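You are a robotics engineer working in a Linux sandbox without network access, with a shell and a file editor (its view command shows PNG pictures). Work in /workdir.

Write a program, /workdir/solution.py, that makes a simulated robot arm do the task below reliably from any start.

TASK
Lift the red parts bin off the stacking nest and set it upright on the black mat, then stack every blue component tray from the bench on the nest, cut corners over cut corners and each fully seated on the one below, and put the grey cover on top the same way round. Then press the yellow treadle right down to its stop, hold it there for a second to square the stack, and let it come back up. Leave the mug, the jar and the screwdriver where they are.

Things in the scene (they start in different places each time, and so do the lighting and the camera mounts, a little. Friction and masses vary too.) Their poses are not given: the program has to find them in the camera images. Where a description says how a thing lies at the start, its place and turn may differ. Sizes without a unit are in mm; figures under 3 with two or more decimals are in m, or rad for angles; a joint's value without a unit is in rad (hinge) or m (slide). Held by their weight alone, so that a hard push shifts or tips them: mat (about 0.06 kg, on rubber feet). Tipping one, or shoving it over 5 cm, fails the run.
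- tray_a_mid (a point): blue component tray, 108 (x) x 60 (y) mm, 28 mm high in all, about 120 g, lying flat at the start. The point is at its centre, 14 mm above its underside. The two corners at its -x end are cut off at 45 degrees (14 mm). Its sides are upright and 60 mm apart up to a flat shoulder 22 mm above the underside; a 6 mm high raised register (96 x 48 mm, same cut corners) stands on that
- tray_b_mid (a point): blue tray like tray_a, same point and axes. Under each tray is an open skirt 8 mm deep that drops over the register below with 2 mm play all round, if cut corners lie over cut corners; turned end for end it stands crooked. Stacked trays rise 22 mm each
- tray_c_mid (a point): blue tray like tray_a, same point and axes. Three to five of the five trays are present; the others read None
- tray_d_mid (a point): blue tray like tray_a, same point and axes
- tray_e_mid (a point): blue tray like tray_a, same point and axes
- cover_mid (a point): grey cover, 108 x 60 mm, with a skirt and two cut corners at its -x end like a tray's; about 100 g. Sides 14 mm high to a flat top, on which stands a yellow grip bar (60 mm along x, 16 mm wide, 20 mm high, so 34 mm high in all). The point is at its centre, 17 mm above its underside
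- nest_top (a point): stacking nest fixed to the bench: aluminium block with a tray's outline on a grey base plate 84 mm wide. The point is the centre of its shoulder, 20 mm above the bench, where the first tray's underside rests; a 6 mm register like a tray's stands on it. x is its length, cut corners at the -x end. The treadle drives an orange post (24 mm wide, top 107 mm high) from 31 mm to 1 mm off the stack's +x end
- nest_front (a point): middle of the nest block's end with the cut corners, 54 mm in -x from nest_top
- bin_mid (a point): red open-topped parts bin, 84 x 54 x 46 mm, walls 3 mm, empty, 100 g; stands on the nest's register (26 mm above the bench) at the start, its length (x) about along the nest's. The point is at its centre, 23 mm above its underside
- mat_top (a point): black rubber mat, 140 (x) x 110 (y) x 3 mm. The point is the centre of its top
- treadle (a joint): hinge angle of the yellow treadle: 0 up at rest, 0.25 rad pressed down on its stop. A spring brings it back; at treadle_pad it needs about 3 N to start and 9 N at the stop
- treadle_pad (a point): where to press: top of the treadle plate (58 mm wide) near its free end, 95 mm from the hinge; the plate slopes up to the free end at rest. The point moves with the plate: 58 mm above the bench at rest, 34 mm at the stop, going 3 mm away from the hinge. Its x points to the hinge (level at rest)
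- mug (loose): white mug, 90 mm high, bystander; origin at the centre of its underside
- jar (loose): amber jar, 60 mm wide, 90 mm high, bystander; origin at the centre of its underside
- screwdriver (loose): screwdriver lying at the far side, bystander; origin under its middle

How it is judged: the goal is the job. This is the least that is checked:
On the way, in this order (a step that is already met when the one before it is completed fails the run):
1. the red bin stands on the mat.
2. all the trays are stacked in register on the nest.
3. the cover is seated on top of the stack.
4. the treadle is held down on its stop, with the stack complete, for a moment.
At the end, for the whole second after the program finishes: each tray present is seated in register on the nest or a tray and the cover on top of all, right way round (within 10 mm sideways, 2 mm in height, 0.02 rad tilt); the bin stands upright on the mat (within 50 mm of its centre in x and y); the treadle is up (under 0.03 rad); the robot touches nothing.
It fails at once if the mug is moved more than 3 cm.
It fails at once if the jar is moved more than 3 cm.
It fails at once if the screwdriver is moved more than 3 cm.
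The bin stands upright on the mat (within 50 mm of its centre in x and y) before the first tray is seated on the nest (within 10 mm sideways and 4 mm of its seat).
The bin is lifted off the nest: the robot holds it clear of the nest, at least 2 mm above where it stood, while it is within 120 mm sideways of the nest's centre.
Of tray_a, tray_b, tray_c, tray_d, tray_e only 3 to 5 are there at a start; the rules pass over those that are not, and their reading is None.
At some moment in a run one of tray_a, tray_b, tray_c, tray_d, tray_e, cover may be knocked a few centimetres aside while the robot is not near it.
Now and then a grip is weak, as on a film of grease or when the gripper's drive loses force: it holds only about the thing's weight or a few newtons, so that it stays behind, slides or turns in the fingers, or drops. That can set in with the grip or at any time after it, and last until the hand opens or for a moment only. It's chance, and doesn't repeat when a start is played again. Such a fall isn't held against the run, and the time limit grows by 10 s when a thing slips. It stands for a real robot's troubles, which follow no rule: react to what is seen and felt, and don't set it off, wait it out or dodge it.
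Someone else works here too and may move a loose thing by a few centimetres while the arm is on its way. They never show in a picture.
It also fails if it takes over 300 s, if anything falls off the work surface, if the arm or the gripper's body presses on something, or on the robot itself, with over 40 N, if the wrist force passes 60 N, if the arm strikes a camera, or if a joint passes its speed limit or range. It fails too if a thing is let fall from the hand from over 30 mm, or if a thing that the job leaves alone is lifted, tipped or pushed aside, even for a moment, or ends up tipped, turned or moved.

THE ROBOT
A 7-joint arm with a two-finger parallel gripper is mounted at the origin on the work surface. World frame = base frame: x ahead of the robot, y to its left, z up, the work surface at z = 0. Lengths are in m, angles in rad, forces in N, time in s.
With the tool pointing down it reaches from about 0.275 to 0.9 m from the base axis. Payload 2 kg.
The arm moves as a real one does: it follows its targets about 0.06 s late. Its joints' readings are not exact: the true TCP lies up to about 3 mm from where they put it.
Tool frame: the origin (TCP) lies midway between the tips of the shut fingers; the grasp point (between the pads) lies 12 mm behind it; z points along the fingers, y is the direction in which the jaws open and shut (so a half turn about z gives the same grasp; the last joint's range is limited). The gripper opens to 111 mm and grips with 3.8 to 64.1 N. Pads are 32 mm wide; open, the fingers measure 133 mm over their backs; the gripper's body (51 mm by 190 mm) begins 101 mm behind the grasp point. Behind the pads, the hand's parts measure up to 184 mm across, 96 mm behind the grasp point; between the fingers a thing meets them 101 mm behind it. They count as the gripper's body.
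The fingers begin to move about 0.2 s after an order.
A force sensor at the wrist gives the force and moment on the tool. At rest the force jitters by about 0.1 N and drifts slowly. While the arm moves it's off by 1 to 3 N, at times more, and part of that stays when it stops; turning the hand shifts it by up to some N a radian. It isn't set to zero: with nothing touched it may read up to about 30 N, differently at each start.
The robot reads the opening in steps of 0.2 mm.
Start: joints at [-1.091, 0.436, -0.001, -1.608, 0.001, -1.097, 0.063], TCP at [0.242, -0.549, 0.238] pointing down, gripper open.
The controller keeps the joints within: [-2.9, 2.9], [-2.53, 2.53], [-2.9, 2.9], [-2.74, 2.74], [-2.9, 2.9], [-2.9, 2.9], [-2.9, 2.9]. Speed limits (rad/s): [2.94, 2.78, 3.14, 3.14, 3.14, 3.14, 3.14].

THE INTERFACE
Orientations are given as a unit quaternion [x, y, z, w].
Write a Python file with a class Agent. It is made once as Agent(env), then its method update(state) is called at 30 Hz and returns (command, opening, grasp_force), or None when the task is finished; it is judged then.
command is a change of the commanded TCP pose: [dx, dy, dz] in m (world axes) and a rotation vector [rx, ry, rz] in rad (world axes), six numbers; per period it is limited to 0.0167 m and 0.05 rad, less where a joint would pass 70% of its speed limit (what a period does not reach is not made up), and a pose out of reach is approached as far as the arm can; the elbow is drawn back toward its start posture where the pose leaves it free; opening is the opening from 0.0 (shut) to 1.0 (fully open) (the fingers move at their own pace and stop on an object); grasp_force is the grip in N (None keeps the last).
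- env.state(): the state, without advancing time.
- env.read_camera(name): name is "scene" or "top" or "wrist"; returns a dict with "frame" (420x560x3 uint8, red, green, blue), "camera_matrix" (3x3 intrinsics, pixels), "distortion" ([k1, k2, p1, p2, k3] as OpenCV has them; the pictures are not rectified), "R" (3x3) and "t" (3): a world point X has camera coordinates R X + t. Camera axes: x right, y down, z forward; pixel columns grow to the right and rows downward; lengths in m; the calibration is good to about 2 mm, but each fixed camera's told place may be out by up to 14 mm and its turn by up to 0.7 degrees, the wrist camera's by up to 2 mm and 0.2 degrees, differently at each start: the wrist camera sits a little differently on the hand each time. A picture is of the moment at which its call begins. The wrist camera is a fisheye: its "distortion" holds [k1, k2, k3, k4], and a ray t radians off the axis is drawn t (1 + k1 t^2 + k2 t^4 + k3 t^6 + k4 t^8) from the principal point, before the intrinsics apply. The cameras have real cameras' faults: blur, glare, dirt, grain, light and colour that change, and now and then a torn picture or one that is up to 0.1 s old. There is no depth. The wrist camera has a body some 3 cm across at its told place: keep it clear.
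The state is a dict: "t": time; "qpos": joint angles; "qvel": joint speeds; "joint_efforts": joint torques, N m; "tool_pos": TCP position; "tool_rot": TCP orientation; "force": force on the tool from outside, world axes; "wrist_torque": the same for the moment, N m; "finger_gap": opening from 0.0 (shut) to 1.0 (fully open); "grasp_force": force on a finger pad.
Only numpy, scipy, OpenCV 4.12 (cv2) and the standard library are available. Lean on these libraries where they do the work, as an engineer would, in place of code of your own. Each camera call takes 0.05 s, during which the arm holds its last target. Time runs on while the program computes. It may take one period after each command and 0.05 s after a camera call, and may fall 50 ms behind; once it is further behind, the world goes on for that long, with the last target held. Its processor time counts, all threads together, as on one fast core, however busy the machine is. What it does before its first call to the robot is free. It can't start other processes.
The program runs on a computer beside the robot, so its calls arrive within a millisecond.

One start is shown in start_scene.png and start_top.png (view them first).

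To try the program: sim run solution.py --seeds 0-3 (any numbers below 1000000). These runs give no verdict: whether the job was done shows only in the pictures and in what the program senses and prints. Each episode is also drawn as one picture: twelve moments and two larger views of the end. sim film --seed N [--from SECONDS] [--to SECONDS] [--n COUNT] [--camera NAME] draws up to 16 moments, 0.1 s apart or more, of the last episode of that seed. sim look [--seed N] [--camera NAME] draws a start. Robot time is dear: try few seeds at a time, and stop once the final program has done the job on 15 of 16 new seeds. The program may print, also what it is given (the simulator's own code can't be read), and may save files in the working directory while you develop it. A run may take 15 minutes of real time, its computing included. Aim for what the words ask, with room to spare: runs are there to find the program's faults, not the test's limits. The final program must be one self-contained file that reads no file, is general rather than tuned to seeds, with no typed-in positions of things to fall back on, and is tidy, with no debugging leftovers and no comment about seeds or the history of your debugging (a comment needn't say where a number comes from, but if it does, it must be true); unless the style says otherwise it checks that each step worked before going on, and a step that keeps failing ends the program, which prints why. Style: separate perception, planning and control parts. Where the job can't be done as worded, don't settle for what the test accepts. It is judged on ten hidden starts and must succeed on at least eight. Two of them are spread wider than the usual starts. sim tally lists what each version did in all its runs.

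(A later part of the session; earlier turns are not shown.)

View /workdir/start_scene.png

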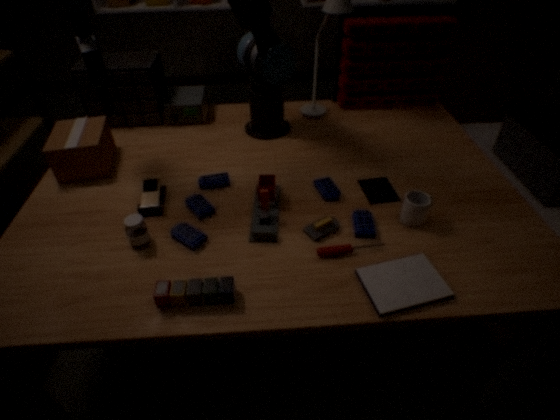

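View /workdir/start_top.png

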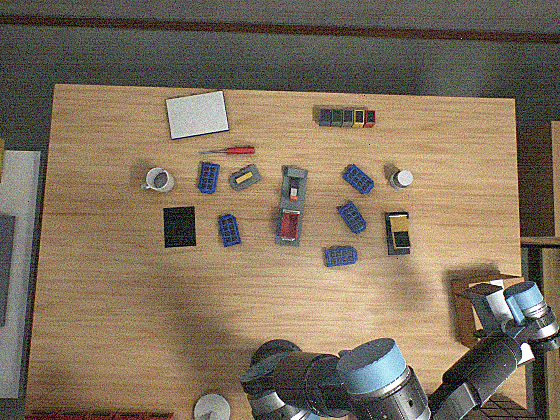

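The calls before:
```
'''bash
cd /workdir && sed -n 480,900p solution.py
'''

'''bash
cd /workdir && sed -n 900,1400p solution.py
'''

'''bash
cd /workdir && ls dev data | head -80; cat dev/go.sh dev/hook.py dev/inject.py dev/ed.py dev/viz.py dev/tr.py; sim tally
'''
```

```text


def detect(model, views, area, count=1, base=0.0, leaning=False):
    """Up to `count` things of a model that stand at height `base` inside an area, best first."""
    things = []
    for start, match in candidates(model, views, area, base, count + 7):
        sure = [thing for thing in things if thing.score > SURE_FIT]
        if len(sure) == count or any(apart(start, thing.pose) < 45 * MM for thing in sure):
            continue
        near = nearest_views(views, start)
        thing = fit_either_way(model, start, near)
        if leaning and thing.score < SURE_FIT and match > 0.55:
            other = fit_leaning(model, start, near)
            if other.score > thing.score + 0.1:
                thing = other
        if thing.score > GOOD_FIT:
            things.append(thing)
    things.sort(key=lambda thing: -thing.score)
    return [thing for i, thing in enumerate(things)
            if all(apart(thing.pose, other.pose) > 45 * MM for other in things[:i])][:count]


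def detect_one(model, views, base):
    """The one thing of a model on the bench, or None. Glare that hides it in a view spares others."""
    for some in (views, views[::2], views[1::2]):
        for thing in detect(model, some, SEARCH_AREA, 1, base):
            return thing
    return None


def around(T, radius):
    return T[:2, 3] + np.array([[-radius], [radius]])


def find_nest(views, parts_bin):
    """The nest, whose length lies about along that of the bin standing on it."""
    near = nearest_views(views, parts_bin.pose)
    under = level_at(parts_bin.pose, 0)
    play = np.r_[0.2 * MM, FLAT[1:]]    # the bin hides the edges that would fix it lengthwise
    rough = best([fit(NEST, under @ pose(yaw=end + turn), near, play, (6, 5, 3, 2))
                  for end in (0, np.pi) for turn in np.linspace(-0.3, 0.3, 11)])
    return fit(NEST, rough.pose, near, play)


def find_bystanders(views, known):
    """The mug, the jar and the screwdriver, as far as they show apart from the known things."""
    found = []
    for model in BYSTANDERS:
        trials = [Thing(model, start, match + fit(model, start, nearest_views(views, start)).score)
                  for start, match in candidates(model, views, SEARCH_AREA, 0, 8)
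                  if all(separation(footprint(start, disc(15 * MM)), other.footprint) > 0
                         for other in known + found)]
        if trials and best(trials).score > 1.0:
            found.append(best(trials))
    return found


def fit_held(model, grip, view):
    """The thing in the hand, which was at `grip` in the hand's frame and may have slid or turned."""
    start = view.hand @ grip
    level = fit(model, start, [view], LEVEL)
    if level.score > 0.75:
        return level
    pads = view.hand @ pose(z=10 * MM)
    starts = [pads @ pose(z=-drop, pitch=pitch) @ inverse(pads) @ start
              for drop in (0, 10 * MM) for pitch in np.linspace(-0.75, 0.75, 7)]
    turned = best([fit(model, T, [view], PITCHING) for T in starts])
    return turned if turned.score > level.score + 0.12 else level


def in_register(thing, seat):
    """Whether a tray or the cover lies seated at the given pose."""
    offset = inverse(seat) @ thing.pose
    return (thing.score > FAIR_FIT and apart(thing.pose, seat) < 5 * MM and abs(offset[2, 3]) < 4 * MM
            and abs(angles(offset)[0]) < 0.1 and tilt(offset) < 0.06)


# ------------------------------------------------------------------------------------------
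# Planning
# ------------------------------------------------------------------------------------------

WRIST_RANGE = 2.7       # of the last joint's 2.9, leaving room for the elbow's swing
REACH = 0.31, 0.82      # distances from the base at which the arm moves with ease
HEADROOM = 12 * MM


@dataclass
class Grip:
    """How a kind of part is held."""
    width: float        # between the jaws when held by the sides
    length: float       # between the jaws when held by the ends
    height: float       # of the finger tips over the part's underside
    plays: tuple        # gaps worth trying between an open finger and the part, widest first
    slip: float         # a shift in the fingers greater than the camera's doubt about it


GRIPS = {TRAY: Grip(60 * MM, 108 * MM, 6 * MM, (9 * MM, 6 * MM, 3 * MM), 4 * MM),
         COVER: Grip(16 * MM, 60 * MM, 18 * MM, (24 * MM, 18 * MM, 12 * MM), 4.5 * MM),
         BIN: Grip(54 * MM, 84 * MM, 20 * MM, (11 * MM, 7 * MM, 4 * MM), 9 * MM)}
FINGER = box(-FINGER_WIDTH / 2, FINGER_WIDTH / 2, FINGER_THICKNESS / 2)
GRIPPER_BODY = box(-26, 26, 95) * MM

# What stands on the nest's plate, as obstacles.
NEST_FIXTURES = (Model("block", CUT_OUTLINE, 26, 0), Model("post", box(84, 96, 13), 107, 0),
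                 Model("drive", box(96, 205, 34), 55, 0))


def wrist_angle(hand):
    """The last joint's angle, roughly, with the hand at this pose and the elbow at rest."""
    x, y = hand[:2, 3]
    return wrap(np.arctan2(y, x) + 0.038 / np.hypot(x, y) - angles(hand)[0])


def with_wrist(x, y, z, wrist, pitch=0.0, roll=0.0):
    """The hand pose at a place for a given angle of the last joint."""
    return pose(x, y, z, wrist_angle(pose(x, y)) - wrist, pitch, roll)


def hand_path(start, goal, shares):
    """Poses along the straight line between two hand poses, with the wrist kept in its range."""
    a, b = [np.r_[T[:3, 3], wrist_angle(T), angles(T)[1:]] for T in (start, goal)]
    return [with_wrist(*(a + share * (b - a))) for share in shares]


def easier_turn(hand):
    return min(hand, hand @ HALF_TURN, key=lambda T: abs(wrist_angle(T)))


def clear_of(model, hand):
    """The hand drawn straight back from a grip until the finger tips are well clear of the part."""
    return hand @ pose(z=model.height - GRIPS[model].height + 20 * MM)


def viewpoint(hand, height):
    """A hand pose that has the camera, not the fingers, above the given one."""
    place = apply(level_at(hand, 0), np.array([-70 * MM, -15 * MM, 0]))[:2]
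    place *= np.clip(np.linalg.norm(place), *REACH) / np.linalg.norm(place)
    wrist = wrist_angle(hand) + wrap(wrist_angle(pose(*place, 0, angles(hand)[0])) - wrist_angle(hand))
    return with_wrist(*place, height, np.clip(wrist, -WRIST_RANGE, WRIST_RANGE))


@dataclass
class Grasp:
    hand: np.ndarray
    opening: float
    by_ends: bool
    room: float         # least gap between the open hand and another thing


def hand_room(hand, opening, obstacles):
    """Least gap between the open hand and the things tall enough to meet it."""
    fingers = [FINGER + [0, side * (opening + FINGER_THICKNESS) / 2] for side in (-1, 1)]
    gaps = [1.0]
    for shape, height in ((fingers[0], 0), (fingers[1], 0), (GRIPPER_BODY, FINGER_LENGTH)):
        corners = apply(hand, np.insert(shape, 2, height, 1))
        gaps += [separation(corners[:, :2], other.footprint)
                 for other in obstacles if other.top > corners[:, 2].min() - 2 * MM]
    return min(gaps)


def best_grasp(thing, obstacles, by_ends):
    """Of the grips by the sides or by the ends, the deepest, most central one that has room."""
    grip = GRIPS[thing.model]
    near = [other for other in obstacles if other is not thing and apart(other.pose, thing.pose) < 0.3]
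    centre, across = (thing.pose @ QUARTER_TURN, grip.length) if by_ends else (thing.pose, grip.width)
    shifts = [0] if by_ends else [0, -10 * MM, 10 * MM, -20 * MM, 20 * MM]
    options = []
    for shift, lift, play in product(shifts, (0, 6 * MM), grip.plays):
        opening = min(across + 2 * play, JAW_SPAN)
        hand = centre @ pose(x=shift, z=grip.height + lift)
        lowest = hand[2, 3] - np.abs(hand[2, :2]) @ [FINGER_WIDTH / 2, opening / 2 + FINGER_THICKNESS]
        hand = hand @ pose(z=max(3 * MM - lowest, 0))
        room = hand_room(hand, opening, near)
        merit = min(room, 4 * MM) + 0.3 * play - 0.15 * abs(shift) - 0.5 * lift
        options.append((merit, Grasp(hand, opening, by_ends, room)))
    return max(options, key=lambda option: option[0])[1]


def plan_grasp(thing, obstacles):
    """A grip by the sides or, failing that, by the ends; after a miss the other is tried.

    The hand faces the same way as the thing where the wrist allows, as it must at the nest.
    """
    sides, ends = best_grasp(thing, obstacles, False), best_grasp(thing, obstacles, True)
    cramped = sides.room < min(MM, ends.room)
    grasp, other = (ends, sides) if cramped else (sides, ends)
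    if thing.misses % 2 and other.room > 0:
        grasp = other
    if thing.model is BIN or grasp.by_ends or abs(wrist_angle(grasp.hand)) > WRIST_RANGE:
        grasp.hand = easier_turn(grasp.hand)
    return grasp


def lies_under(thing, others):
    return any(other.top > thing.top + 6 * MM and separation(other.footprint, thing.footprint) < -2 * MM
               for other in others)


def next_part(parts, nest, obstacles):
    """The part to take first: one that is uncovered, has room for the hand and is near the nest."""
    def cost(thing):
        grasp = plan_grasp(thing, obstacles)
        return (apart(thing.pose, nest.pose) + 10 * lies_under(thing, parts)
                + 0.05 * grasp.by_ends + 100 * max(2 * MM - grasp.room, 0))

    return min(parts, key=cost)


def keep_off(thing):
    """How wide a berth a carried part gives a thing."""
    if thing.model in BYSTANDERS:
        return 40 * MM      # covers the mug's handle
    if thing.model in GRIPS and thing.top < 40 * MM:
        return 70 * MM      # it may have been knocked since it was seen
    return 10 * MM


def carrying_height(held, start, goal, obstacles):
    """Hand height at which the held part and the hand clear all that lies between two poses."""
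    fingers = box(-FINGER_WIDTH / 2, FINGER_WIDTH / 2, np.abs(held.footprint[:, 1]).max() + FINGER_THICKNESS)
    outline = cv2.convexHull(np.float32(np.vstack([held.footprint, fingers])))[:, 0]
    top = 0.0
    for hand in hand_path(start, goal, np.linspace(0, 1, 16)):
        shape = footprint(hand, outline)
        for other in obstacles:
            if other.top > top and separation(shape, other.footprint) < keep_off(other):
                top = other.top
    lowest = held.pose[2, 3] + (held.model.outline @ held.pose[2, :2]).min()
    return max(top - min(lowest, 0), max(other.top for other in obstacles) - FINGER_LENGTH) + HEADROOM


def plan_route(held, start, goals, obstacles):
    """The lowest short route to one of several hand poses, as (hand height, poses on the way)."""
    routes = []
    for goal in goals:
        middle, = hand_path(start, goal, [0.5])
        inward = -middle[:2, 3] / np.linalg.norm(middle[:2, 3])
        detours = [pose(*inward * step) @ middle for step in (0.08, 0.16)]
        detours = [via for via in detours
                   if np.linalg.norm(via[:2, 3]) > REACH[0] and abs(wrist_angle(via)) < WRIST_RANGE]
        crowded = any(separation(footprint(goal, held.footprint), other.footprint) < 0 for other in obstacles)
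        for way in [[goal]] + [[via, goal] for via in detours]:
            legs = list(zip([start] + way, way))
            height = max(carrying_height(held, a, b, obstacles) for a, b in legs)
            routes.append((sum(apart(a, b) + 0.12 for a, b in legs) + 4 * height + 0.2 * crowded, height, way))
    return min(routes, key=lambda route: route[0])[1:]


def free_spot(hand, nest, obstacles):
    """The nearest spot of bare bench on which a part can be gripped any way round."""
    radii, bearings = np.meshgrid(np.arange(0.36, 0.62, 0.02), np.arange(-0.76, 0.77, 0.04))
    spots = np.c_[(radii * np.cos(bearings)).ravel(), (radii * np.sin(bearings)).ravel()]
    shapes = [other.footprint for other in obstacles] + [footprint(nest.pose, disc(80 * MM))]
    room = np.array([min(-cv2.pointPolygonTest(np.float32(shape), spot, True) for shape in shapes)
                     for spot in spots.tolist()])
    cost = np.linalg.norm(spots - hand[:2, 3], axis=1) + 20 * np.maximum(90 * MM - room, 0)
    return spots[cost.argmin()]


def plan_set_down(held, hand, nest, obstacles):
    """A pose on bare bench for the held part from which it can be gripped facing the hand's way."""
    x, y = free_spot(hand, nest, obstacles)
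    goals = [with_wrist(x, y, 0, wrist) for wrist in np.linspace(-2.3, 2.3, 24)]
    wrists = np.array([wrist_angle(goal @ inverse(held.pose)) for goal in goals])
    return goals[np.argmin(np.abs(wrists - wrist_angle(hand)) + 10 * (np.abs(wrists) > 2.3))]


# Places beside the stack, in its frame, from which the camera sees it past a held part.
WAITING_PLACES = pose(-0.05, 0.1), pose(-0.05, -0.1), pose(-0.14, 0)
# Offsets from the planned place at which to try a seat, each a little more than its play.
SEAT_TRIES = 2.4 * MM * np.array([[0, 0], [1, 0], [-1, 0], [0, 1], [0, -1], [1, 1], [-1, 1], [-1, -1], [1, -1]])


# ------------------------------------------------------------------------------------------
# Control
# ------------------------------------------------------------------------------------------

class Setback(Exception):
    """A step did not work and may be tried again."""


class Failure(Exception):
    """The job cannot go on."""


# Speeds in m/s. The arm is stiff: touching down gives some 2 N for each mm/s.
FAST, BRISK, WARY, GENTLE = 0.3, 0.15, 0.02, 0.01
# How near its target the hand must rest for a picture or a grip.
FINE, ROUGH = 0.4 * MM, 1.5 * MM


class Arm:
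    """Motions as generators that yield one command per period."""

    GRIP_FORCE, HARD_GRIP_FORCE = 35.0, 64.0
    CRASH_FORCE = 15.0
    TURN_SPEED = 1.2

    def __init__(self, env):
        self.env = env
        self.forces = deque(maxlen=6)
        self.sense(env.state())
        self.target = self.hand
        self.opening = self.gap
        self.grip_force = self.GRIP_FORCE
        self.held_gap = None        # the jaws' gap while something is being carried

    def sense(self, state):
        self.state = state
        self.hand = self.hand_pose(state)
        self.gap = state["finger_gap"] * JAW_SPAN
        self.forces.append(np.asarray(state["force"]))

    @staticmethod
    def hand_pose(state):
        T = pose(*state["tool_pos"])
        T[:3, :3] = Rotation.from_quat(state["tool_rot"]).as_matrix() * [1, -1, -1]
        return T

    def mean_force(self):
        return np.mean(self.forces, 0)

    def step(self, target):
        """Command one period, and watch over what is held."""
        command, self.target = difference(target, self.target), target
        yield command, min(self.opening / JAW_SPAN, 1.0), self.grip_force
        if self.held_gap is None:
            return
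        if self.gap < self.held_gap - 6 * MM:
            self.held_gap = None
            raise Setback("it slipped out of the fingers")
        if self.state["grasp_force"] < 0.85 * self.GRIP_FORCE:
            self.grip_force = self.HARD_GRIP_FORCE

    def wait(self, seconds):
        for _ in range(round(seconds * RATE)):
            yield from self.step(self.target)

    def settle(self, tolerance=FINE):
        """Wait until the hand rests at its target."""
        calm = 0
        for _ in range(RATE):
            yield from self.step(self.target)
            error = np.linalg.norm(difference(self.target, self.hand) * [1, 1, 1, 0.15, 0.15, 0.15])
            calm = calm + 1 if error < tolerance else 0
            if calm == 4:
                return
        if error > 4 * MM:
            self.target = self.hand
            raise Setback("the arm did not reach its target")

    def path(self, goal, speed):
        """One pose per period. The long ramp lasts about one swing of the arm, which damps it."""
        a, b = self.target, goal
        turn = abs(wrist_angle(b) - wrist_angle(a))
        swing = abs(wrap(np.arctan2(b[1, 3], b[0, 3]) - np.arctan2(a[1, 3], a[0, 3])))
        seconds = max(np.linalg.norm(b[:3, 3] - a[:3, 3]) / speed, (turn + swing) / self.TURN_SPEED,
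                      np.linalg.norm(angles(b)[1:] - angles(a)[1:]) / 0.5)
        ramp = np.convolve(np.ones(15 if speed > WARY else 5), np.ones(4))
        pace = np.convolve(np.ones(int(seconds * RATE) + 1), ramp)
        return hand_path(a, b, np.cumsum(pace) / pace.sum())

    def move(self, goal, speed=FAST):
        """Move through free space."""
        if (yield from self.follow(self.path(goal, speed), self.CRASH_FORCE)):
            raise Setback("the hand ran into something")

    def feel(self, goal, speed, threshold):
        """Move toward the goal until the force changes by the threshold; returns whether it did."""
        return (yield from self.follow(self.path(goal, speed) + [goal] * 3, threshold))

    def follow(self, path, threshold):
        rest, passed = self.mean_force(), deque([self.target], maxlen=6)
        for target in path:
            yield from self.step(target)
            passed.append(target)
            if np.linalg.norm((self.forces[-1] + self.forces[-2]) / 2 - rest) > threshold:
                # The hand lags its target: call the target back to where the hand was stopped.
                yield from self.step(min(passed, key=lambda T: np.linalg.norm(T[:3, 3] - self.hand[:3, 3])))
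                return True
        return False

    def press(self, force, rest, seconds, lowest):
        """Bear down with a steady force, going no lower than the given height."""
        for _ in range(round(seconds * RATE)):
            excess = self.forces[-1][2] - rest[2] - force
            dz = np.clip(0.015 * MM * excess, max(-0.3 * MM, lowest - self.target[2, 3]), 0.3 * MM)
            yield from self.step(raised(self.target, dz))

    def jaws(self, opening):
        """Open or shut, and wait until the fingers stop."""
        self.opening, self.held_gap, self.grip_force = opening, None, self.GRIP_FORCE
        yield from self.wait(0.3)
        gaps = deque(maxlen=4)
        for _ in range(2 * RATE):
            gaps.append(self.gap)
            if len(gaps) == 4 and np.ptp(gaps) < 0.5 * MM:
                return
            yield from self.step(self.target)

    def look(self, tolerance=FINE):
        """Come to rest and take a picture."""
        yield from self.settle(tolerance)
        first = self.env.read_camera("wrist")
        hand = self.hand_pose(self.env.state())
        return View([first, self.env.read_camera("wrist"), self.env.read_camera("wrist")], hand, self.gap)


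# ------------------------------------------------------------------------------------------
# The job
# ------------------------------------------------------------------------------------------

class Job:
    """What is known about the bench, and the steps that change it."""

    TRIES = 8
    SWEEP_HEIGHT = 0.22

    def __init__(self, arm):
        self.arm = arm
        self.nest = self.mat = self.treadle = None
```

```text
        self.nest = self.mat = self.treadle = None
        self.bystanders = []
        self.loose = []                 # trays, cover and bin, unless held or stacked
        self.stack = []                 # from the nest upward
        self.held = None                # its pose is in the hand's frame
        self.tray_count = 0
        self.trays_recounted = False
        self.stack_in_doubt = False
        self.jaw_offset = 0.0           # where the camera sees the middle between the jaws
        self.sweeps = 0

    def report(self, message):
        print(f"{self.arm.state['t']:6.1f} s  {message}")

    def run(self):
        try:
            yield from self.attempt("survey the bench", self.survey)
            yield from self.attempt("move the bin to the mat", self.move_bin)
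            yield from self.attempt("measure the nest", self.measure_nest)
            yield from self.build_stack()
            self.report("done")
        except Failure as failure:
            self.report(f"giving up: {failure}")

    def build_stack(self):
        """Stack and square the parts, and mend the stack if it is then found disturbed."""
        for _ in range(self.TRIES):
            while not self.covered():
                yield from self.attempt("stack the next part", self.stack_next)
            yield from self.attempt("press the treadle", self.press_treadle)
            yield from self.attempt("inspect the stack", self.inspect_stack)
            if self.covered():
                return
            self.report("the stack has been disturbed")
        raise Failure("the stack does not stay together")

    def attempt(self, name, step):
        """Run a step until it works."""
        for tries in range(self.TRIES):
            try:
                if tries:
                    yield from self.recover()
                return (yield from step())
            except Setback as setback:
                self.report(f"could not {name}: {setback}")
        raise Failure(f"could not {name} in {self.TRIES} tries")

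    def recover(self):
        """After a setback: put down what is held, free the hand and look at the stack if need be."""
        arm = self.arm
        yield from arm.wait(0.3)
        if self.held and arm.held_gap is not None:
            yield from self.set_aside()
        elif self.held:
            self.loose.append(Thing(self.held.model, level_at(arm.hand @ self.held.pose, 0)))
            self.stack_in_doubt |= apart(arm.hand, self.nest.pose) < 0.1
            self.held = None
        elif arm.opening == 0 and arm.gap > 5 * MM:
            yield from arm.jaws(arm.gap + 12 * MM)
        if tilt(arm.target) > 0.05:
            yield from arm.move(arm.target @ pose(z=40 * MM), BRISK)
        if self.stack_in_doubt:
            yield from self.inspect_stack()

    # -- what is where ---------------------------------------------------------------------

    def parts(self, model):
        return [thing for thing in self.loose if thing.model is model]

    def covered(self):
        return bool(self.stack) and self.stack[-1].model is COVER

    def obstacles(self):
        fixtures = [Thing(model, self.nest.pose) for model in NEST_FIXTURES]
        return [self.nest, self.mat, self.treadle] + fixtures + self.bystanders + self.loose + self.stack

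    def travel_height(self):
        if self.nest is None:
            return self.SWEEP_HEIGHT
        return max(thing.top for thing in self.obstacles()) + 25 * MM

    def seat(self, level=None):
        """Where the underside of the part at a level of the stack (by default the next) belongs.

        That is over the part below, but drawn a little toward the nest so the stack stays plumb.
        """
        level = len(self.stack) if level is None else level
        below = [raised(self.nest.pose, NEST_SHOULDER - TRAY_RISE)] + [thing.pose for thing in self.stack[:level]]
        height = np.mean([T[2, 3] + (level + 1 - i) * TRAY_RISE for i, T in enumerate(below)])
        drift = np.clip(self.nest.pose[:2, 3] - below[-1][:2, 3], -0.4 * MM, 0.4 * MM)
        return pose(*drift) @ level_at(below[-1], height)

    def sweep(self, stops):
        """Pictures from a row of places across the bench, a little different each time."""
        self.arm.opening = JAW_SPAN
        x = 0.38 + 0.05 * (0, -1, 1)[self.sweeps % 3]
        self.sweeps += 1
        views = []
        for y in np.linspace(1, -1, stops) * np.copysign(0.09 * stops, self.arm.hand[1, 3]):
            yield from self.travel(pose(x, y, self.SWEEP_HEIGHT))
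            views.append((yield from self.arm.look(ROUGH)))
        return views

    def survey(self):
        views = yield from self.sweep(4)
        found = {}
        for model, base in ((BIN, NEST_SHOULDER + REGISTER), (MAT, 0), (TREADLE, 0), (COVER, 0)):
            found[model] = detect_one(model, views, base)
            if found[model] is None:
                raise Setback(f"the {model.name} is not to be seen")
        trays = detect(TRAY, views, SEARCH_AREA, MOST_TRAYS)
        nest = find_nest(views, found[BIN])
        if nest.score < 0.3:
            raise Setback("the nest is not to be seen")
        self.nest, self.mat, self.treadle = nest, found[MAT], found[TREADLE]
        self.loose = [found[BIN], found[COVER]] + trays
        self.tray_count = max(len(trays), FEWEST_TRAYS)
        self.bystanders = find_bystanders(views, self.obstacles())
        self.report(f"found {len(trays)} trays")

    def update_loose(self, model, views, area):
        """Find the loose parts of a kind in an area, moving each known one to its nearest sighting."""
        seen = detect(model, views, area, MOST_TRAYS if model is TRAY else 1, leaning=True)
        seen = [thing for thing in seen if not self.stack or apart(thing.pose, self.nest.pose) > 25 * MM]
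        known, farthest = self.parts(model), 0.13 if model is TRAY else 2.0
        gaps = np.array([[apart(old.pose, new.pose) for old in known] for new in seen])
        gaps = np.minimum(gaps.reshape(len(seen), len(known)), farthest)
        for i, j in zip(*linear_sum_assignment(gaps)):
            if gaps[i, j] < farthest:
                known[j].pose, seen[i] = seen[i].pose, known[j]
        self.loose += [thing for thing in seen if thing not in known]
        return seen

    def search_bench(self, model):
        self.update_loose(model, (yield from self.sweep(3)), SEARCH_AREA)

    def find_part(self, model):
        if not self.parts(model):
            yield from self.search_bench(model)
        if not self.parts(model):
            raise Setback(f"no loose {model.name} is to be seen lying right way up")
        return next_part(self.parts(model), self.nest, self.obstacles())

    def relocate(self, thing):
        """Look again at a part and its neighbours, which may have moved; returns the picture."""
        view = yield from self.look_down_on(plan_grasp(thing, self.obstacles()).hand)
        if thing.pose[2, 3] > 15 * MM:
            again = fit_resting(thing.model, thing.pose, [view])
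            if again.score > SURE_FIT:
                thing.pose = again.pose
                return view
            seen = detect(thing.model, [view], around(thing.pose, 60 * MM), 1, thing.pose[2, 3], leaning=True)
            if seen:
                thing.pose = fit_resting(thing.model, seen[0].pose, [view]).pose
                return view
            self.stack_in_doubt = True
        area = around(thing.pose, 0.18)
        seen = self.update_loose(thing.model, [view], area)
        if thing.model is TRAY:
            self.update_loose(COVER, [view], area)
        if thing not in seen:
            self.loose.remove(thing)
            raise Setback(f"the {thing.model.name} is not where it was")
        if lies_under(thing, seen):
            raise Setback(f"the {thing.model.name} lies under another")
        return view

    def inspect_stack(self):
        """Find how much of the stack still stands, and any part that lies unseated on it."""
        view = yield from self.look_down_on(self.nest.pose)
        self.stack_in_doubt = False
        if self.covered() and in_register(fit_resting(COVER, self.stack[-1].pose, [view]), self.stack[-1].pose):
            return
        area = around(self.nest.pose, 60 * MM)
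        seen = [fit_resting(model, thing.pose, [view])
                for model in (TRAY, COVER, BIN) for level in range(len(self.stack) + 1)
                for thing in detect(model, [view], area, 1, self.seat(level)[2, 3] + 3 * MM, leaning=True)]
        if not seen:
            if self.covered():
                self.stack.pop()
            elif fit(NEST, self.nest.pose, [view]).score > SURE_FIT:
                self.stack.clear()
            return
        top = best(seen)
        level = int(np.clip((top.pose[2, 3] - self.seat(0)[2, 3]) / TRAY_RISE + 0.3, 0, len(self.stack)))
        if level < len(self.stack) and in_register(top, self.stack[level].pose):
            del self.stack[level + 1:]
        else:
            del self.stack[level:]
            self.loose = [thing for thing in self.loose
                          if thing.model is not top.model or apart(thing.pose, top.pose) > 60 * MM] + [top]

    # -- moving about ----------------------------------------------------------------------

    def travel(self, goal):
        """Take the empty hand to a pose, passing over everything."""
        arm, height = self.arm, self.travel_height()
        if arm.target[2, 3] < height - 10 * MM:
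            yield from arm.move(level_at(arm.target, height))
        yield from arm.move(level_at(goal, max(height, goal[2, 3])))
        if goal[2, 3] < height:
            yield from arm.move(goal, BRISK)

    def look_down_on(self, place):
        yield from self.travel(viewpoint(place, self.travel_height()))
        if self.arm.gap < 0.75 * JAW_SPAN:
            yield from self.arm.jaws(JAW_SPAN)
        return (yield from self.arm.look(ROUGH))

    def carry(self, goals):
        """Take the held part over the handiest of several poses, no higher than it need be."""
        arm, grip = self.arm, self.held.pose
        height, way = plan_route(self.held, arm.target, [T @ inverse(grip) for T in goals], self.obstacles())
        if len(self.bystanders) < len(BYSTANDERS):
            height = max(height, max(model.height for model in BYSTANDERS) + HEADROOM - grip[2, 3])
        if height > arm.target[2, 3] + 2 * MM:
            yield from arm.move(raised(arm.target, height - arm.target[2, 3]), BRISK)
        height = arm.target[2, 3]
        for hand in way:
            yield from arm.move(raised(hand, height - hand[2, 3]))
        if way[-1][2, 3] > height:
            yield from arm.move(way[-1], BRISK)

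    # -- gripping and letting go -----------------------------------------------------------

    def pick(self, thing):
        """Take a part by its sides, setting it aside first if it cannot be had that way round."""
        yield from self.grip(thing)
        facing = self.held.pose[0, 0]
        if (abs(facing) if thing.model is BIN else facing) < 0.5:
            yield from self.grip((yield from self.set_aside()))
            if self.held.pose[0, 0] < 0.5 and thing.model is not BIN:
                raise Setback(f"the {thing.model.name} cannot be gripped the right way round")

    def grip(self, thing):
        """Grip a part, lift it a little and measure how it lies in the hand."""
        arm, model = self.arm, thing.model
        grasp = yield from self.line_up(thing)
        thing.misses += 1
        if (yield from arm.feel(grasp.hand, WARY, 5.0)):
            # Fingers that land on a tray's shoulders can still take it by the ends of its register.
            if (inverse(grasp.hand) @ arm.hand)[2, 3] > (19 * MM if grasp.by_ends else 10 * MM):
                raise Setback("something is in the fingers' way")
            yield from arm.move(arm.target @ pose(z=0.7 * MM), WARY)
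        yield from arm.jaws(0.0)
        excess = arm.gap - (GRIPS[model].length if grasp.by_ends else GRIPS[model].width)
        if not (-16 * MM if grasp.by_ends else -4 * MM) < excess < 4 * MM:
            raise Setback(f"the jaws closed to {arm.gap / MM:.0f} mm on the {model.name}")
        grip = inverse(arm.hand) @ thing.pose
        self.loose.remove(thing)
        self.held = Thing(model, pose(grip[0, 3], 0, grip[2, 3], np.round(angles(grip)[0] / np.pi * 2) * np.pi / 2))
        arm.held_gap = arm.gap
        yield from arm.move(arm.target @ pose(z=14 * MM if tilt(arm.target) < 0.05 else 34 * MM), BRISK)
        if not grasp.by_ends:
            self.check_grip((yield from arm.look(ROUGH)))

    def line_up(self, thing):
        """Bring the open fingers just above a part, measuring it on the way; returns the grasp."""
        arm, model = self.arm, thing.model
        arm.opening = JAW_SPAN
        far_view = yield from self.relocate(thing)
        grasp = plan_grasp(thing, self.obstacles())
        arm.opening = grasp.opening
        yield from self.travel(clear_of(model, grasp.hand))

        view = yield from arm.look()
        play = level_play(model) if tilt(thing.pose) < 0.05 else FREE
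        close = fit_either_way(model, thing.pose, [view], play)
        if model is BIN and close.pose[:3, 0] @ thing.pose[:3, 0] < 0:
            close.pose = close.pose @ HALF_TURN
        change = difference(close.pose, thing.pose)
        if close.score < GOOD_FIT or np.linalg.norm(change[:3]) > 10 * MM or abs(change[5]) > 0.1:
            raise Setback(f"the {model.name} has moved")
        if np.linalg.norm(change[:2]) < 3 * MM:
            close = fit(model, close.pose, [view, far_view], play, (2, 1.5, 1.5))
        grasp.hand = close.pose @ inverse(thing.pose) @ grasp.hand @ pose(y=-self.jaw_offset)
        thing.pose = close.pose
        yield from arm.move(clear_of(model, grasp.hand) @ pose(z=-14 * MM), BRISK)
        return grasp

    def check_grip(self, view):
        """Measure the part in the hand again; a part that has slid or turned is not held firmly."""
        model, before = self.held.model, self.held.pose
        seen = fit_held(model, before, view)
        if seen.score < FAIR_FIT:
            raise Setback(f"the {model.name} is not to be seen in the hand")
        self.held.pose = inverse(view.hand) @ seen.pose
        slip = difference(self.held.pose, before)
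        if np.linalg.norm(slip[:3]) > GRIPS[model].slip or np.linalg.norm(slip[3:]) > 0.08:
            raise Setback(f"the {model.name} has slipped in the fingers")
        if model is TRAY:
            self.jaw_offset = self.held.pose[1, 3]
        else:
            # The hand hides the ends of the cover and the bin: these were measured better unheld.
            self.held.pose = pose(before[0, 3], self.held.pose[1, 3], before[2, 3], angles(self.held.pose)[0])

    def lower(self, goal):
        """Bring the held part down onto a surface at the goal; returns how far above it stopped."""
        arm, hand = self.arm, goal @ inverse(self.held.pose)
        if arm.target[2, 3] > hand[2, 3] + 45 * MM:
            yield from arm.move(raised(hand, 36 * MM), BRISK)
            yield from arm.settle(ROUGH)
        far = arm.target[2, 3] > hand[2, 3] + 12 * MM
        if not (far and (yield from arm.feel(raised(hand, 7 * MM), WARY, 4.0))):
            yield from arm.feel(raised(hand, -5 * MM), GENTLE, 4.0)
        return arm.hand[2, 3] - hand[2, 3]

    def release(self):
        """Let go, draw the fingers clear and return the part at the pose it was left in."""
        arm, model = self.arm, self.held.model
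        thing, self.held = Thing(model, arm.hand @ self.held.pose), None
        self.loose.append(thing)
        yield from arm.jaws(arm.gap + 2 * GRIPS[model].plays[0])
        yield from arm.move(clear_of(model, arm.target), BRISK)
        return thing

    def set_aside(self):
        """Set the held part on bare bench, where it can be gripped afresh."""
        goal = plan_set_down(self.held, self.arm.target, self.nest, self.obstacles())
        yield from self.carry([goal])
        yield from self.lower(goal)
        thing = yield from self.release()
        thing.pose = goal
        return thing

    # -- the steps -------------------------------------------------------------------------

    def move_bin(self):
        arm = self.arm
        yield from self.pick((yield from self.find_part(BIN)))
        in_hand = pose(yaw=angles(self.held.pose)[0])

        # Stop short of the mat, facing it, where the bin does not hide it from the camera.
        x, y = self.mat.pose[:2, 3] - self.nest.pose[:2, 3]
        facing = pose(*self.mat.pose[:2, 3], 0, np.arctan2(y, x))
        yield from self.carry([facing @ pose(x=-0.14) @ in_hand])
        view = yield from arm.look(ROUGH)
        self.check_grip(view)
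        self.mat = next(iter(detect(MAT, [view], around(self.mat.pose, 0.1))), self.mat)

        goal = easier_turn(level_at(self.mat.pose, MAT.height)) @ in_hand
        yield from self.carry([goal])
        yield from self.lower(goal)
        placed = yield from self.release()
        view = yield from arm.look(ROUGH)
        placed.pose = level_at(placed.pose, MAT.height)
        seen, mat = fit_resting(BIN, placed.pose, [view]), fit(MAT, self.mat.pose, [view])
        if seen.score < GOOD_FIT or tilt(seen.pose) > 0.25:
            raise Setback("the bin does not stand upright")
        if mat.score < GOOD_FIT or apart(seen.pose, mat.pose) > 25 * MM:
            raise Setback("the bin is not in the middle of the mat")
        self.report("the bin stands on the mat")

    def measure_nest(self):
        """Fit the bare nest in two close views, one from where the hand will seat the trays."""
        arm = self.arm
        arm.opening = JAW_SPAN
        yield from self.travel(self.nest.pose @ pose(x=-70 * MM, z=60 * MM))
        views = [(yield from arm.look())]
        yield from arm.move(self.nest.pose @ pose(z=60 * MM))
        views.append((yield from arm.look()))
        nest = best([fit(NEST, self.nest.pose @ pose(x=dx * MM), views, LEVEL) for dx in range(-12, 13, 6)])
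        if nest.score < GOOD_FIT:
            raise Setback("the nest does not show clearly")
        self.nest = nest

    def stack_next(self):
        """Put the next tray on the stack, or the cover once no tray is left on the bench."""
        arm = self.arm
        if self.tray_count <= len(self.stack) < MOST_TRAYS and not self.trays_recounted:
            self.loose = [thing for thing in self.loose if thing.model is not TRAY]
            yield from self.search_bench(TRAY)
            self.tray_count = min(len(self.stack) + len(self.parts(TRAY)), MOST_TRAYS)
            self.trays_recounted = True
        model = TRAY if len(self.stack) < self.tray_count else COVER
        yield from self.pick((yield from self.find_part(model)))

        above = raised(self.seat(), REGISTER + HEADROOM)
        yield from self.carry([above @ place for place in WAITING_PLACES])
        view = yield from arm.look(ROUGH)
        self.check_grip(view)
        if self.stack and not in_register(fit(TRAY, self.stack[-1].pose, [view]), self.stack[-1].pose):
            self.stack_in_doubt = True
            raise Setback("the top of the stack is not as it was left")
        yield from arm.move(above @ inverse(self.held.pose))
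        yield from self.seat_held()

        placed = yield from self.release()
        view = yield from (arm.look() if model is TRAY else self.look_down_on(self.nest.pose))
        seen = fit_resting(model, placed.pose, [view])
        if not in_register(seen, self.seat()):
            raise Setback(f"the {model.name} is not seated")
        self.loose.remove(placed)
        self.stack.append(seen)
        self.report(f"{model.name} seated at level {len(self.stack)}")

    def seat_held(self):
        """Lower the held part over the register below, trying places nearby if it lands on top."""
        arm, model = self.arm, self.held.model
        for dx, dy in SEAT_TRIES:
            goal = self.seat() @ pose(dx, dy)
            if dx or dy:
                hand = goal @ inverse(self.held.pose)
                yield from arm.move(raised(hand, arm.target[2, 3] - hand[2, 3]), WARY)
            yield from arm.settle()
            height = yield from self.lower(goal)
            if height < -3.5 * MM:
                yield from self.release()
                raise Setback(f"the {model.name} gave way in the fingers")
            if height > REGISTER / 2 and model is TRAY:
                # It may be seated after all, having slid down in the fingers on the way.
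                view = yield from arm.look(ROUGH)
                seen = fit_held(model, self.held.pose, view)
                if seen.score > SURE_FIT:
                    self.held.pose = inverse(view.hand) @ seen.pose
                    if in_register(seen, goal) and seen.pose[2, 3] - goal[2, 3] < 2 * MM:
                        return
            if height < REGISTER / 2:
                return
            yield from arm.move(raised(arm.target, REGISTER + 2 * MM), BRISK)
        self.stack_in_doubt = True
        raise Setback(f"the {model.name} does not drop into its seat")

    def press_treadle(self):
        arm = self.arm
        view = yield from self.look_down_on(easier_turn(self.treadle.pose))
        self.treadle = best([self.treadle, fit(TREADLE, self.treadle.pose, [view])])
        arm.opening = 0.0
        # The plate carries the finger tips away from the hinge as it goes down.
        up = easier_turn(level_at(self.treadle.pose, PAD_AT_REST + 12 * MM) @ pose(x=8 * MM))
        down = easier_turn(level_at(self.treadle.pose, PAD_AT_STOP) @ pose(x=2 * MM))
        yield from self.travel(up)
        yield from arm.settle(ROUGH)
        rest, lowest = arm.mean_force(), raised(down, -8 * MM)
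        if not (yield from arm.feel(raised(down, 5 * MM), WARY, 16.0)):
            yield from arm.feel(lowest, GENTLE / 2, 7.0)
        yield from arm.press(18.0, rest, 2.0, lowest[2, 3])
        force, height = (arm.mean_force() - rest)[2], arm.hand[2, 3]
        yield from arm.follow(arm.path(up, 2 * WARY), np.inf)
        arm.opening = JAW_SPAN
        view = yield from self.look_down_on(up)
        if force < 13 or abs(height - PAD_AT_STOP) > 6 * MM:
            raise Setback(f"the treadle went down to {height / MM:.0f} mm with {force:.0f} N")
        if fit(TREADLE, self.treadle.pose, [view]).score < FAIR_FIT:
            raise Setback("the treadle has not come back up")
        self.report(f"treadle held on its stop with {force:.0f} N")


class Agent:
    def __init__(self, env):
        self.arm = Arm(env)
        self.steps = Job(self.arm).run()

    def update(self, state):
        self.arm.sense(state)
        return next(self.steps, None)
```

```text
data:
old
p1_0.pk
p2_3985.pk
p2_54251.pk
p2_57838.pk
p2_81027.pk
r_125488.pk
r_23192.pk
r_23192.txt
r_24374.pk
r_24374.txt
r_28939.pk
r_28939.txt
r_3985.pk
r_45093.pk
r_45093.txt
r_54251.pk
r_54887.pk
r_57838.pk
r_66869.pk
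r_81027.pk
r_a.pk
top
v_125488_0.pk
v_125488_30.pk
v_23192_0.pk
v_23192_30.pk
v_24374_0.pk
v_24374_30.pk
v_28939_0.pk
v_28939_30.pk
v_45093_0.pk
v_45093_30.pk
v_45093_60.pk
v_54887_0.pk
v_54887_30.pk
wr

dev:
ed.py
ends.py
go.sh
hook.py
inject.py
mont.py
perc.py
probe0.py
probe1.py
probe2.py
probe3.py
recorded.py
recorded_e.py
recorded_i.py
rect.py
t1.py
t10.py
t11.py
t12.py
t13.py
t2.py
t3.py
t4.py
t5.py
t6.py
t7.py
t8.py
t9.py
tr.py
viz.py
#!/bin/bash
cd /workdir; N=dev/recorded${TAG}.py; cat solution.py ${EXTRA:-/dev/null} dev/hook.py > $N; sim run $N --seeds $1


# ---- development recorder ----
import pickle as _pk, os as _os, traceback as _tb
_Agent = Agent
_REC = dict(views=[], log=[], fits=[], msg=[])
_vi = View.__init__
def _init(self, shots, hand, gap):
    _vi(self, shots, hand, gap); self.idx = len(_REC['views'])
    _REC['views'].append(dict(shots=[dict(s, frame=cv2.imencode('.png', s['frame'][:300], [cv2.IMWRITE_PNG_COMPRESSION, 0])[1]) for s in shots] if False else [dict(s, frame=s['frame'][:300]) for s in shots], hand=hand, gap=gap, t=_REC['log'][-1][0]['t']))
View.__init__ = _init
def _ps(T): return '%.1f %.1f %.1f  %.3f %.3f %.3f' % (*(T[:3, 3] * 1e3), *angles(T))
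def _note(s): _REC['msg'].append('%6.1f v%d %s' % (_REC['log'][-1][0]['t'], len(_REC['views']) - 1, s))
def _wrap(name):
    f = globals()[name]
    def g(*a, **k):
        r = f(*a, **k)
        if name == 'fit_held': _note('  held %s %s s%.2f' % (r.model.name, _ps(inverse(a[2].hand) @ r.pose), r.score))
        elif name == 'in_register': _note('  register %s s%.2f -> %s' % (_ps(inverse(a[1]) @ a[0].pose), a[0].score, r))
        elif name == 'plan_route': _note('  route h %.0f n %d' % (r[0] * 1e3, len(r[1])))
        else:
            for x in (r if isinstance(r, list) else [r]):
                _note('  %s %s %s s%.2f' % (name, x.model.name, _ps(x.pose), x.score))
                _REC['fits'].append((len(_REC['views']) - 1, x.model.name, x.pose.copy(), x.score))
        return r
    globals()[name] = g
for _n in ('fit_held', 'in_register', 'detect', 'find_nest', 'find_bystanders', 'fit_resting', 'plan_route'): _wrap(_n)
_rep = Job.report
def _report(self, m):
    _rep(self, m); _note(m + ('   [nest %s s%.2f]' % (_ps(self.nest.pose), self.nest.score) if self.nest else ''))
Job.report = _report
_low = Job.lower
def _lower(self, goal):
    h = yield from _low(self, goal); _note('  lower -> %.2f' % (h * 1e3)); return h
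Job.lower = _lower
class Agent(_Agent):
    def update(self, state):
        _REC['log'].append((state, self.arm.target.copy(), self.arm.opening))
        try: r = super().update(state)
        except Exception: print(_tb.format_exc()); r = None
        if r is None or state['t'] > 297:
            key = '%d' % int(abs(_REC['log'][0][0]['force'][0]) * 1e4)
            vs = _REC.pop('views'); _REC['n'] = len(vs)
            for i in range(0, len(vs), 30): _pk.dump(vs[i:i + 30], open('/workdir/data/v_%s_%d.pk' % (key, i), 'wb'))
            _pk.dump(_REC, open('/workdir/data/r_%s.pk' % key, 'wb'))
            open('/workdir/data/r_%s.txt' % key, 'w').write('\n'.join(_REC['msg']) + '\n'); print('record', key)
            return None
        return r


# ---- development only: let go at chosen moments to exercise drop recovery ----
_A0 = Agent
class Agent(_A0):
    def __init__(self, env):
        self.arm = Arm(env); self.job = Job(self.arm); self.steps = self.job.run()
        odd = abs(env.state()['force'][0]) > 5.5
        # (model, stack size, distance from the nest below/above which to let go)
        self.plan = ([(TRAY, 0, 0.16), (TRAY, 1, 0.03), (COVER, None, 0.16)] if odd else
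                     [(BIN, 0, -0.08), (TRAY, 1, 0.105), (TRAY, 2, 0.004), (COVER, None, 0.06)])
        self.left = 0
    def update(self, state):
        r = super().update(state); j = self.job
        if r is not None and self.plan and j.held and self.arm.held_gap and not self.left:
            m, n, d = self.plan[0]; dist = apart(self.arm.hand, j.nest.pose)
            if j.held.model is m and n in (None, len(j.stack)) and (dist < d if d > 0 else dist > -d):
                self.plan.pop(0); self.left = 7; self.gap = self.arm.gap
                j.report('INJECT drop of %s at %.0f mm, z %.0f' % (m.name, dist * 1e3, self.arm.hand[2, 3] * 1e3))
        if self.left and r is not None:
            self.left -= 1; r = (r[0], (self.gap + 0.005) / JAW_SPAN, r[2])
        return r
class Ed:
    def __init__(s,p='/workdir/solution.py'): s.p=p; s.s=open(p).read()
    def rep(s,a,b):
        assert s.s.count(a)==1,(s.s.count(a),a); s.s=s.s.replace(a,b)
    def span(s,a,b,new):
        assert s.s.count(a)==1,(s.s.count(a),a); i=s.s.index(a); j=s.s.index(b,i+1); s.s=s.s[:i]+new+s.s[j:]
    def save(s): open(s.p,'w').write(s.s)
import sys; sys.path.insert(0,'/workdir'); sys.dont_write_bytecode=True
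from solution import *
import pickle,glob,time
from mont import mont
np.set_printoptions(precision=2,suppress=True,linewidth=200)
def mkview(ds): return View((list(ds)*3)[:3],Arm.hand_pose(ds[-1]['st']),ds[-1]['st']['finger_gap']*JAW_SPAN)
def load(k):
    R=pickle.load(open(f'/workdir/data/r_{k}.pk','rb'))
    if 'n' in R: R['views']=sum([pickle.load(open(f'/workdir/data/v_{k}_{i}.pk','rb')) for i in range(0,R['n'],30)],[])
    return R
def rview(R,i): d=R['views'][i]; return View(d['shots'],d['hand'],d['gap'])
def draw(model,T,v,S=5,half=70,label=''):
    im=np.exp(v.image); im=im/np.percentile(im[60:260,140:420],99); im=(np.clip(im,0,1)**0.8*255).astype(np.uint8)
    c=v.project(apply(T,np.r_[model.outline.mean(0),model.plane]))
    M=np.array([[S,0,S*(half-c[0])],[0,S,S*(half-c[1])]],float)
    o=cv2.warpAffine(im,M,(2*half*S,2*half*S),flags=cv2.INTER_CUBIC)
    rows=model.samples; eye=apply(inverse(T),v.origin)-rows[:,:3]
    f=(eye[:,0]*rows[:,4]-eye[:,1]*rows[:,3])/np.linalg.norm(eye,axis=1); P=apply(T,rows[:,:3]); ok=np.choose(rows[:,9].astype(int),[True,f>0.25,f<0.02])&v.sees(v.project(P))
    for p in v.project(P[ok]):
        q=M@np.r_[p,1]; cv2.circle(o,(int(q[0]*16),int(q[1]*16)),20,(0,255,0),-1,cv2.LINE_AA,4)
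    cv2.putText(o,label,(3,16),0,0.5,(255,255,255),1)
    return o
def ps(T): return '%.1f %.1f %.1f  %.3f %.3f %.3f'%(*(T[:3,3]*1e3),*angles(T))
from viz import *
def trace(k,a,b,step=1):
    R=pickle.load(open(f'/workdir/data/r_{k}.pk','rb')); L=[l for l in R['log'] if a<=l[0]['t']<=b]; F0=L[0][0]['force']
    print(k)
    for s,T,o in L[::step]: print('%.2f'%s['t'],'z %.2f tgt %.2f'%(s['tool_pos'][2]*1e3,T[2,3]*1e3),'dxy',(s['tool_pos'][:2]-T[:2,3])*1e3,'F',s['force']-F0,'gap %.1f gf %.1f'%(s['finger_gap']*111,s['grasp_force']))
if __name__=='__main__': trace(sys.argv[1],float(sys.argv[2]),float(sys.argv[3]),int(sys.argv[4]) if len(sys.argv)>4 else 1)
version 1, dev/probe0.py: 1 runs, on seeds 1; peak wrist force 0 N, highest fall 0 mm, largest shift of a thing to be left alone 0 mm
version 2, dev/probe1.py: 1 runs, on seeds 1; peak wrist force 6 N, highest fall 0 mm, largest shift of a thing to be left alone 0 mm
version 3, dev/probe2.py: 4 runs, on seeds 2,9,11,18; peak wrist force 2 N, highest fall 0 mm, largest shift of a thing to be left alone 0 mm
version 4, dev/recorded.py: 1 runs, on seeds 1; peak wrist force 22 N, highest fall 1 mm, largest shift of a thing to be left alone 0 mm
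version 5, dev/probe3.py: 1 runs, on seeds 1; peak wrist force 0 N, highest fall 0 mm, largest shift of a thing to be left alone 0 mm
version 6, dev/recorded.py: 4 runs, on seeds 2,9,11,18; peak wrist force 37 N, highest fall 0 mm, largest shift of a thing to be left alone 0 mm
version 7, dev/recorded.py: 4 runs, on seeds 6,14,22,39; peak wrist force 30 N, highest fall 0 mm, largest shift of a thing to be left alone 0 mm
version 8, dev/recorded.py: 2 runs, on seeds 14,22; peak wrist force 22 N, highest fall 25 mm, largest shift of a thing to be left alone 0 mm
version 9, dev/recorded.py: 2 runs, on seeds 5,30; peak wrist force 25 N, highest fall 0 mm, largest shift of a thing to be left alone 0 mm
version 10, dev/recorded_e.py: 1 runs, on seeds 7; peak wrist force 32 N, highest fall 0 mm, largest shift of a thing to be left alone 0 mm
version 11, dev/recorded_i.py: 1 runs, on seeds 22; peak wrist force 42 N, highest fall 8 mm, largest shift of a thing to be left alone 0 mm
The program as it stands hasn't run.
```

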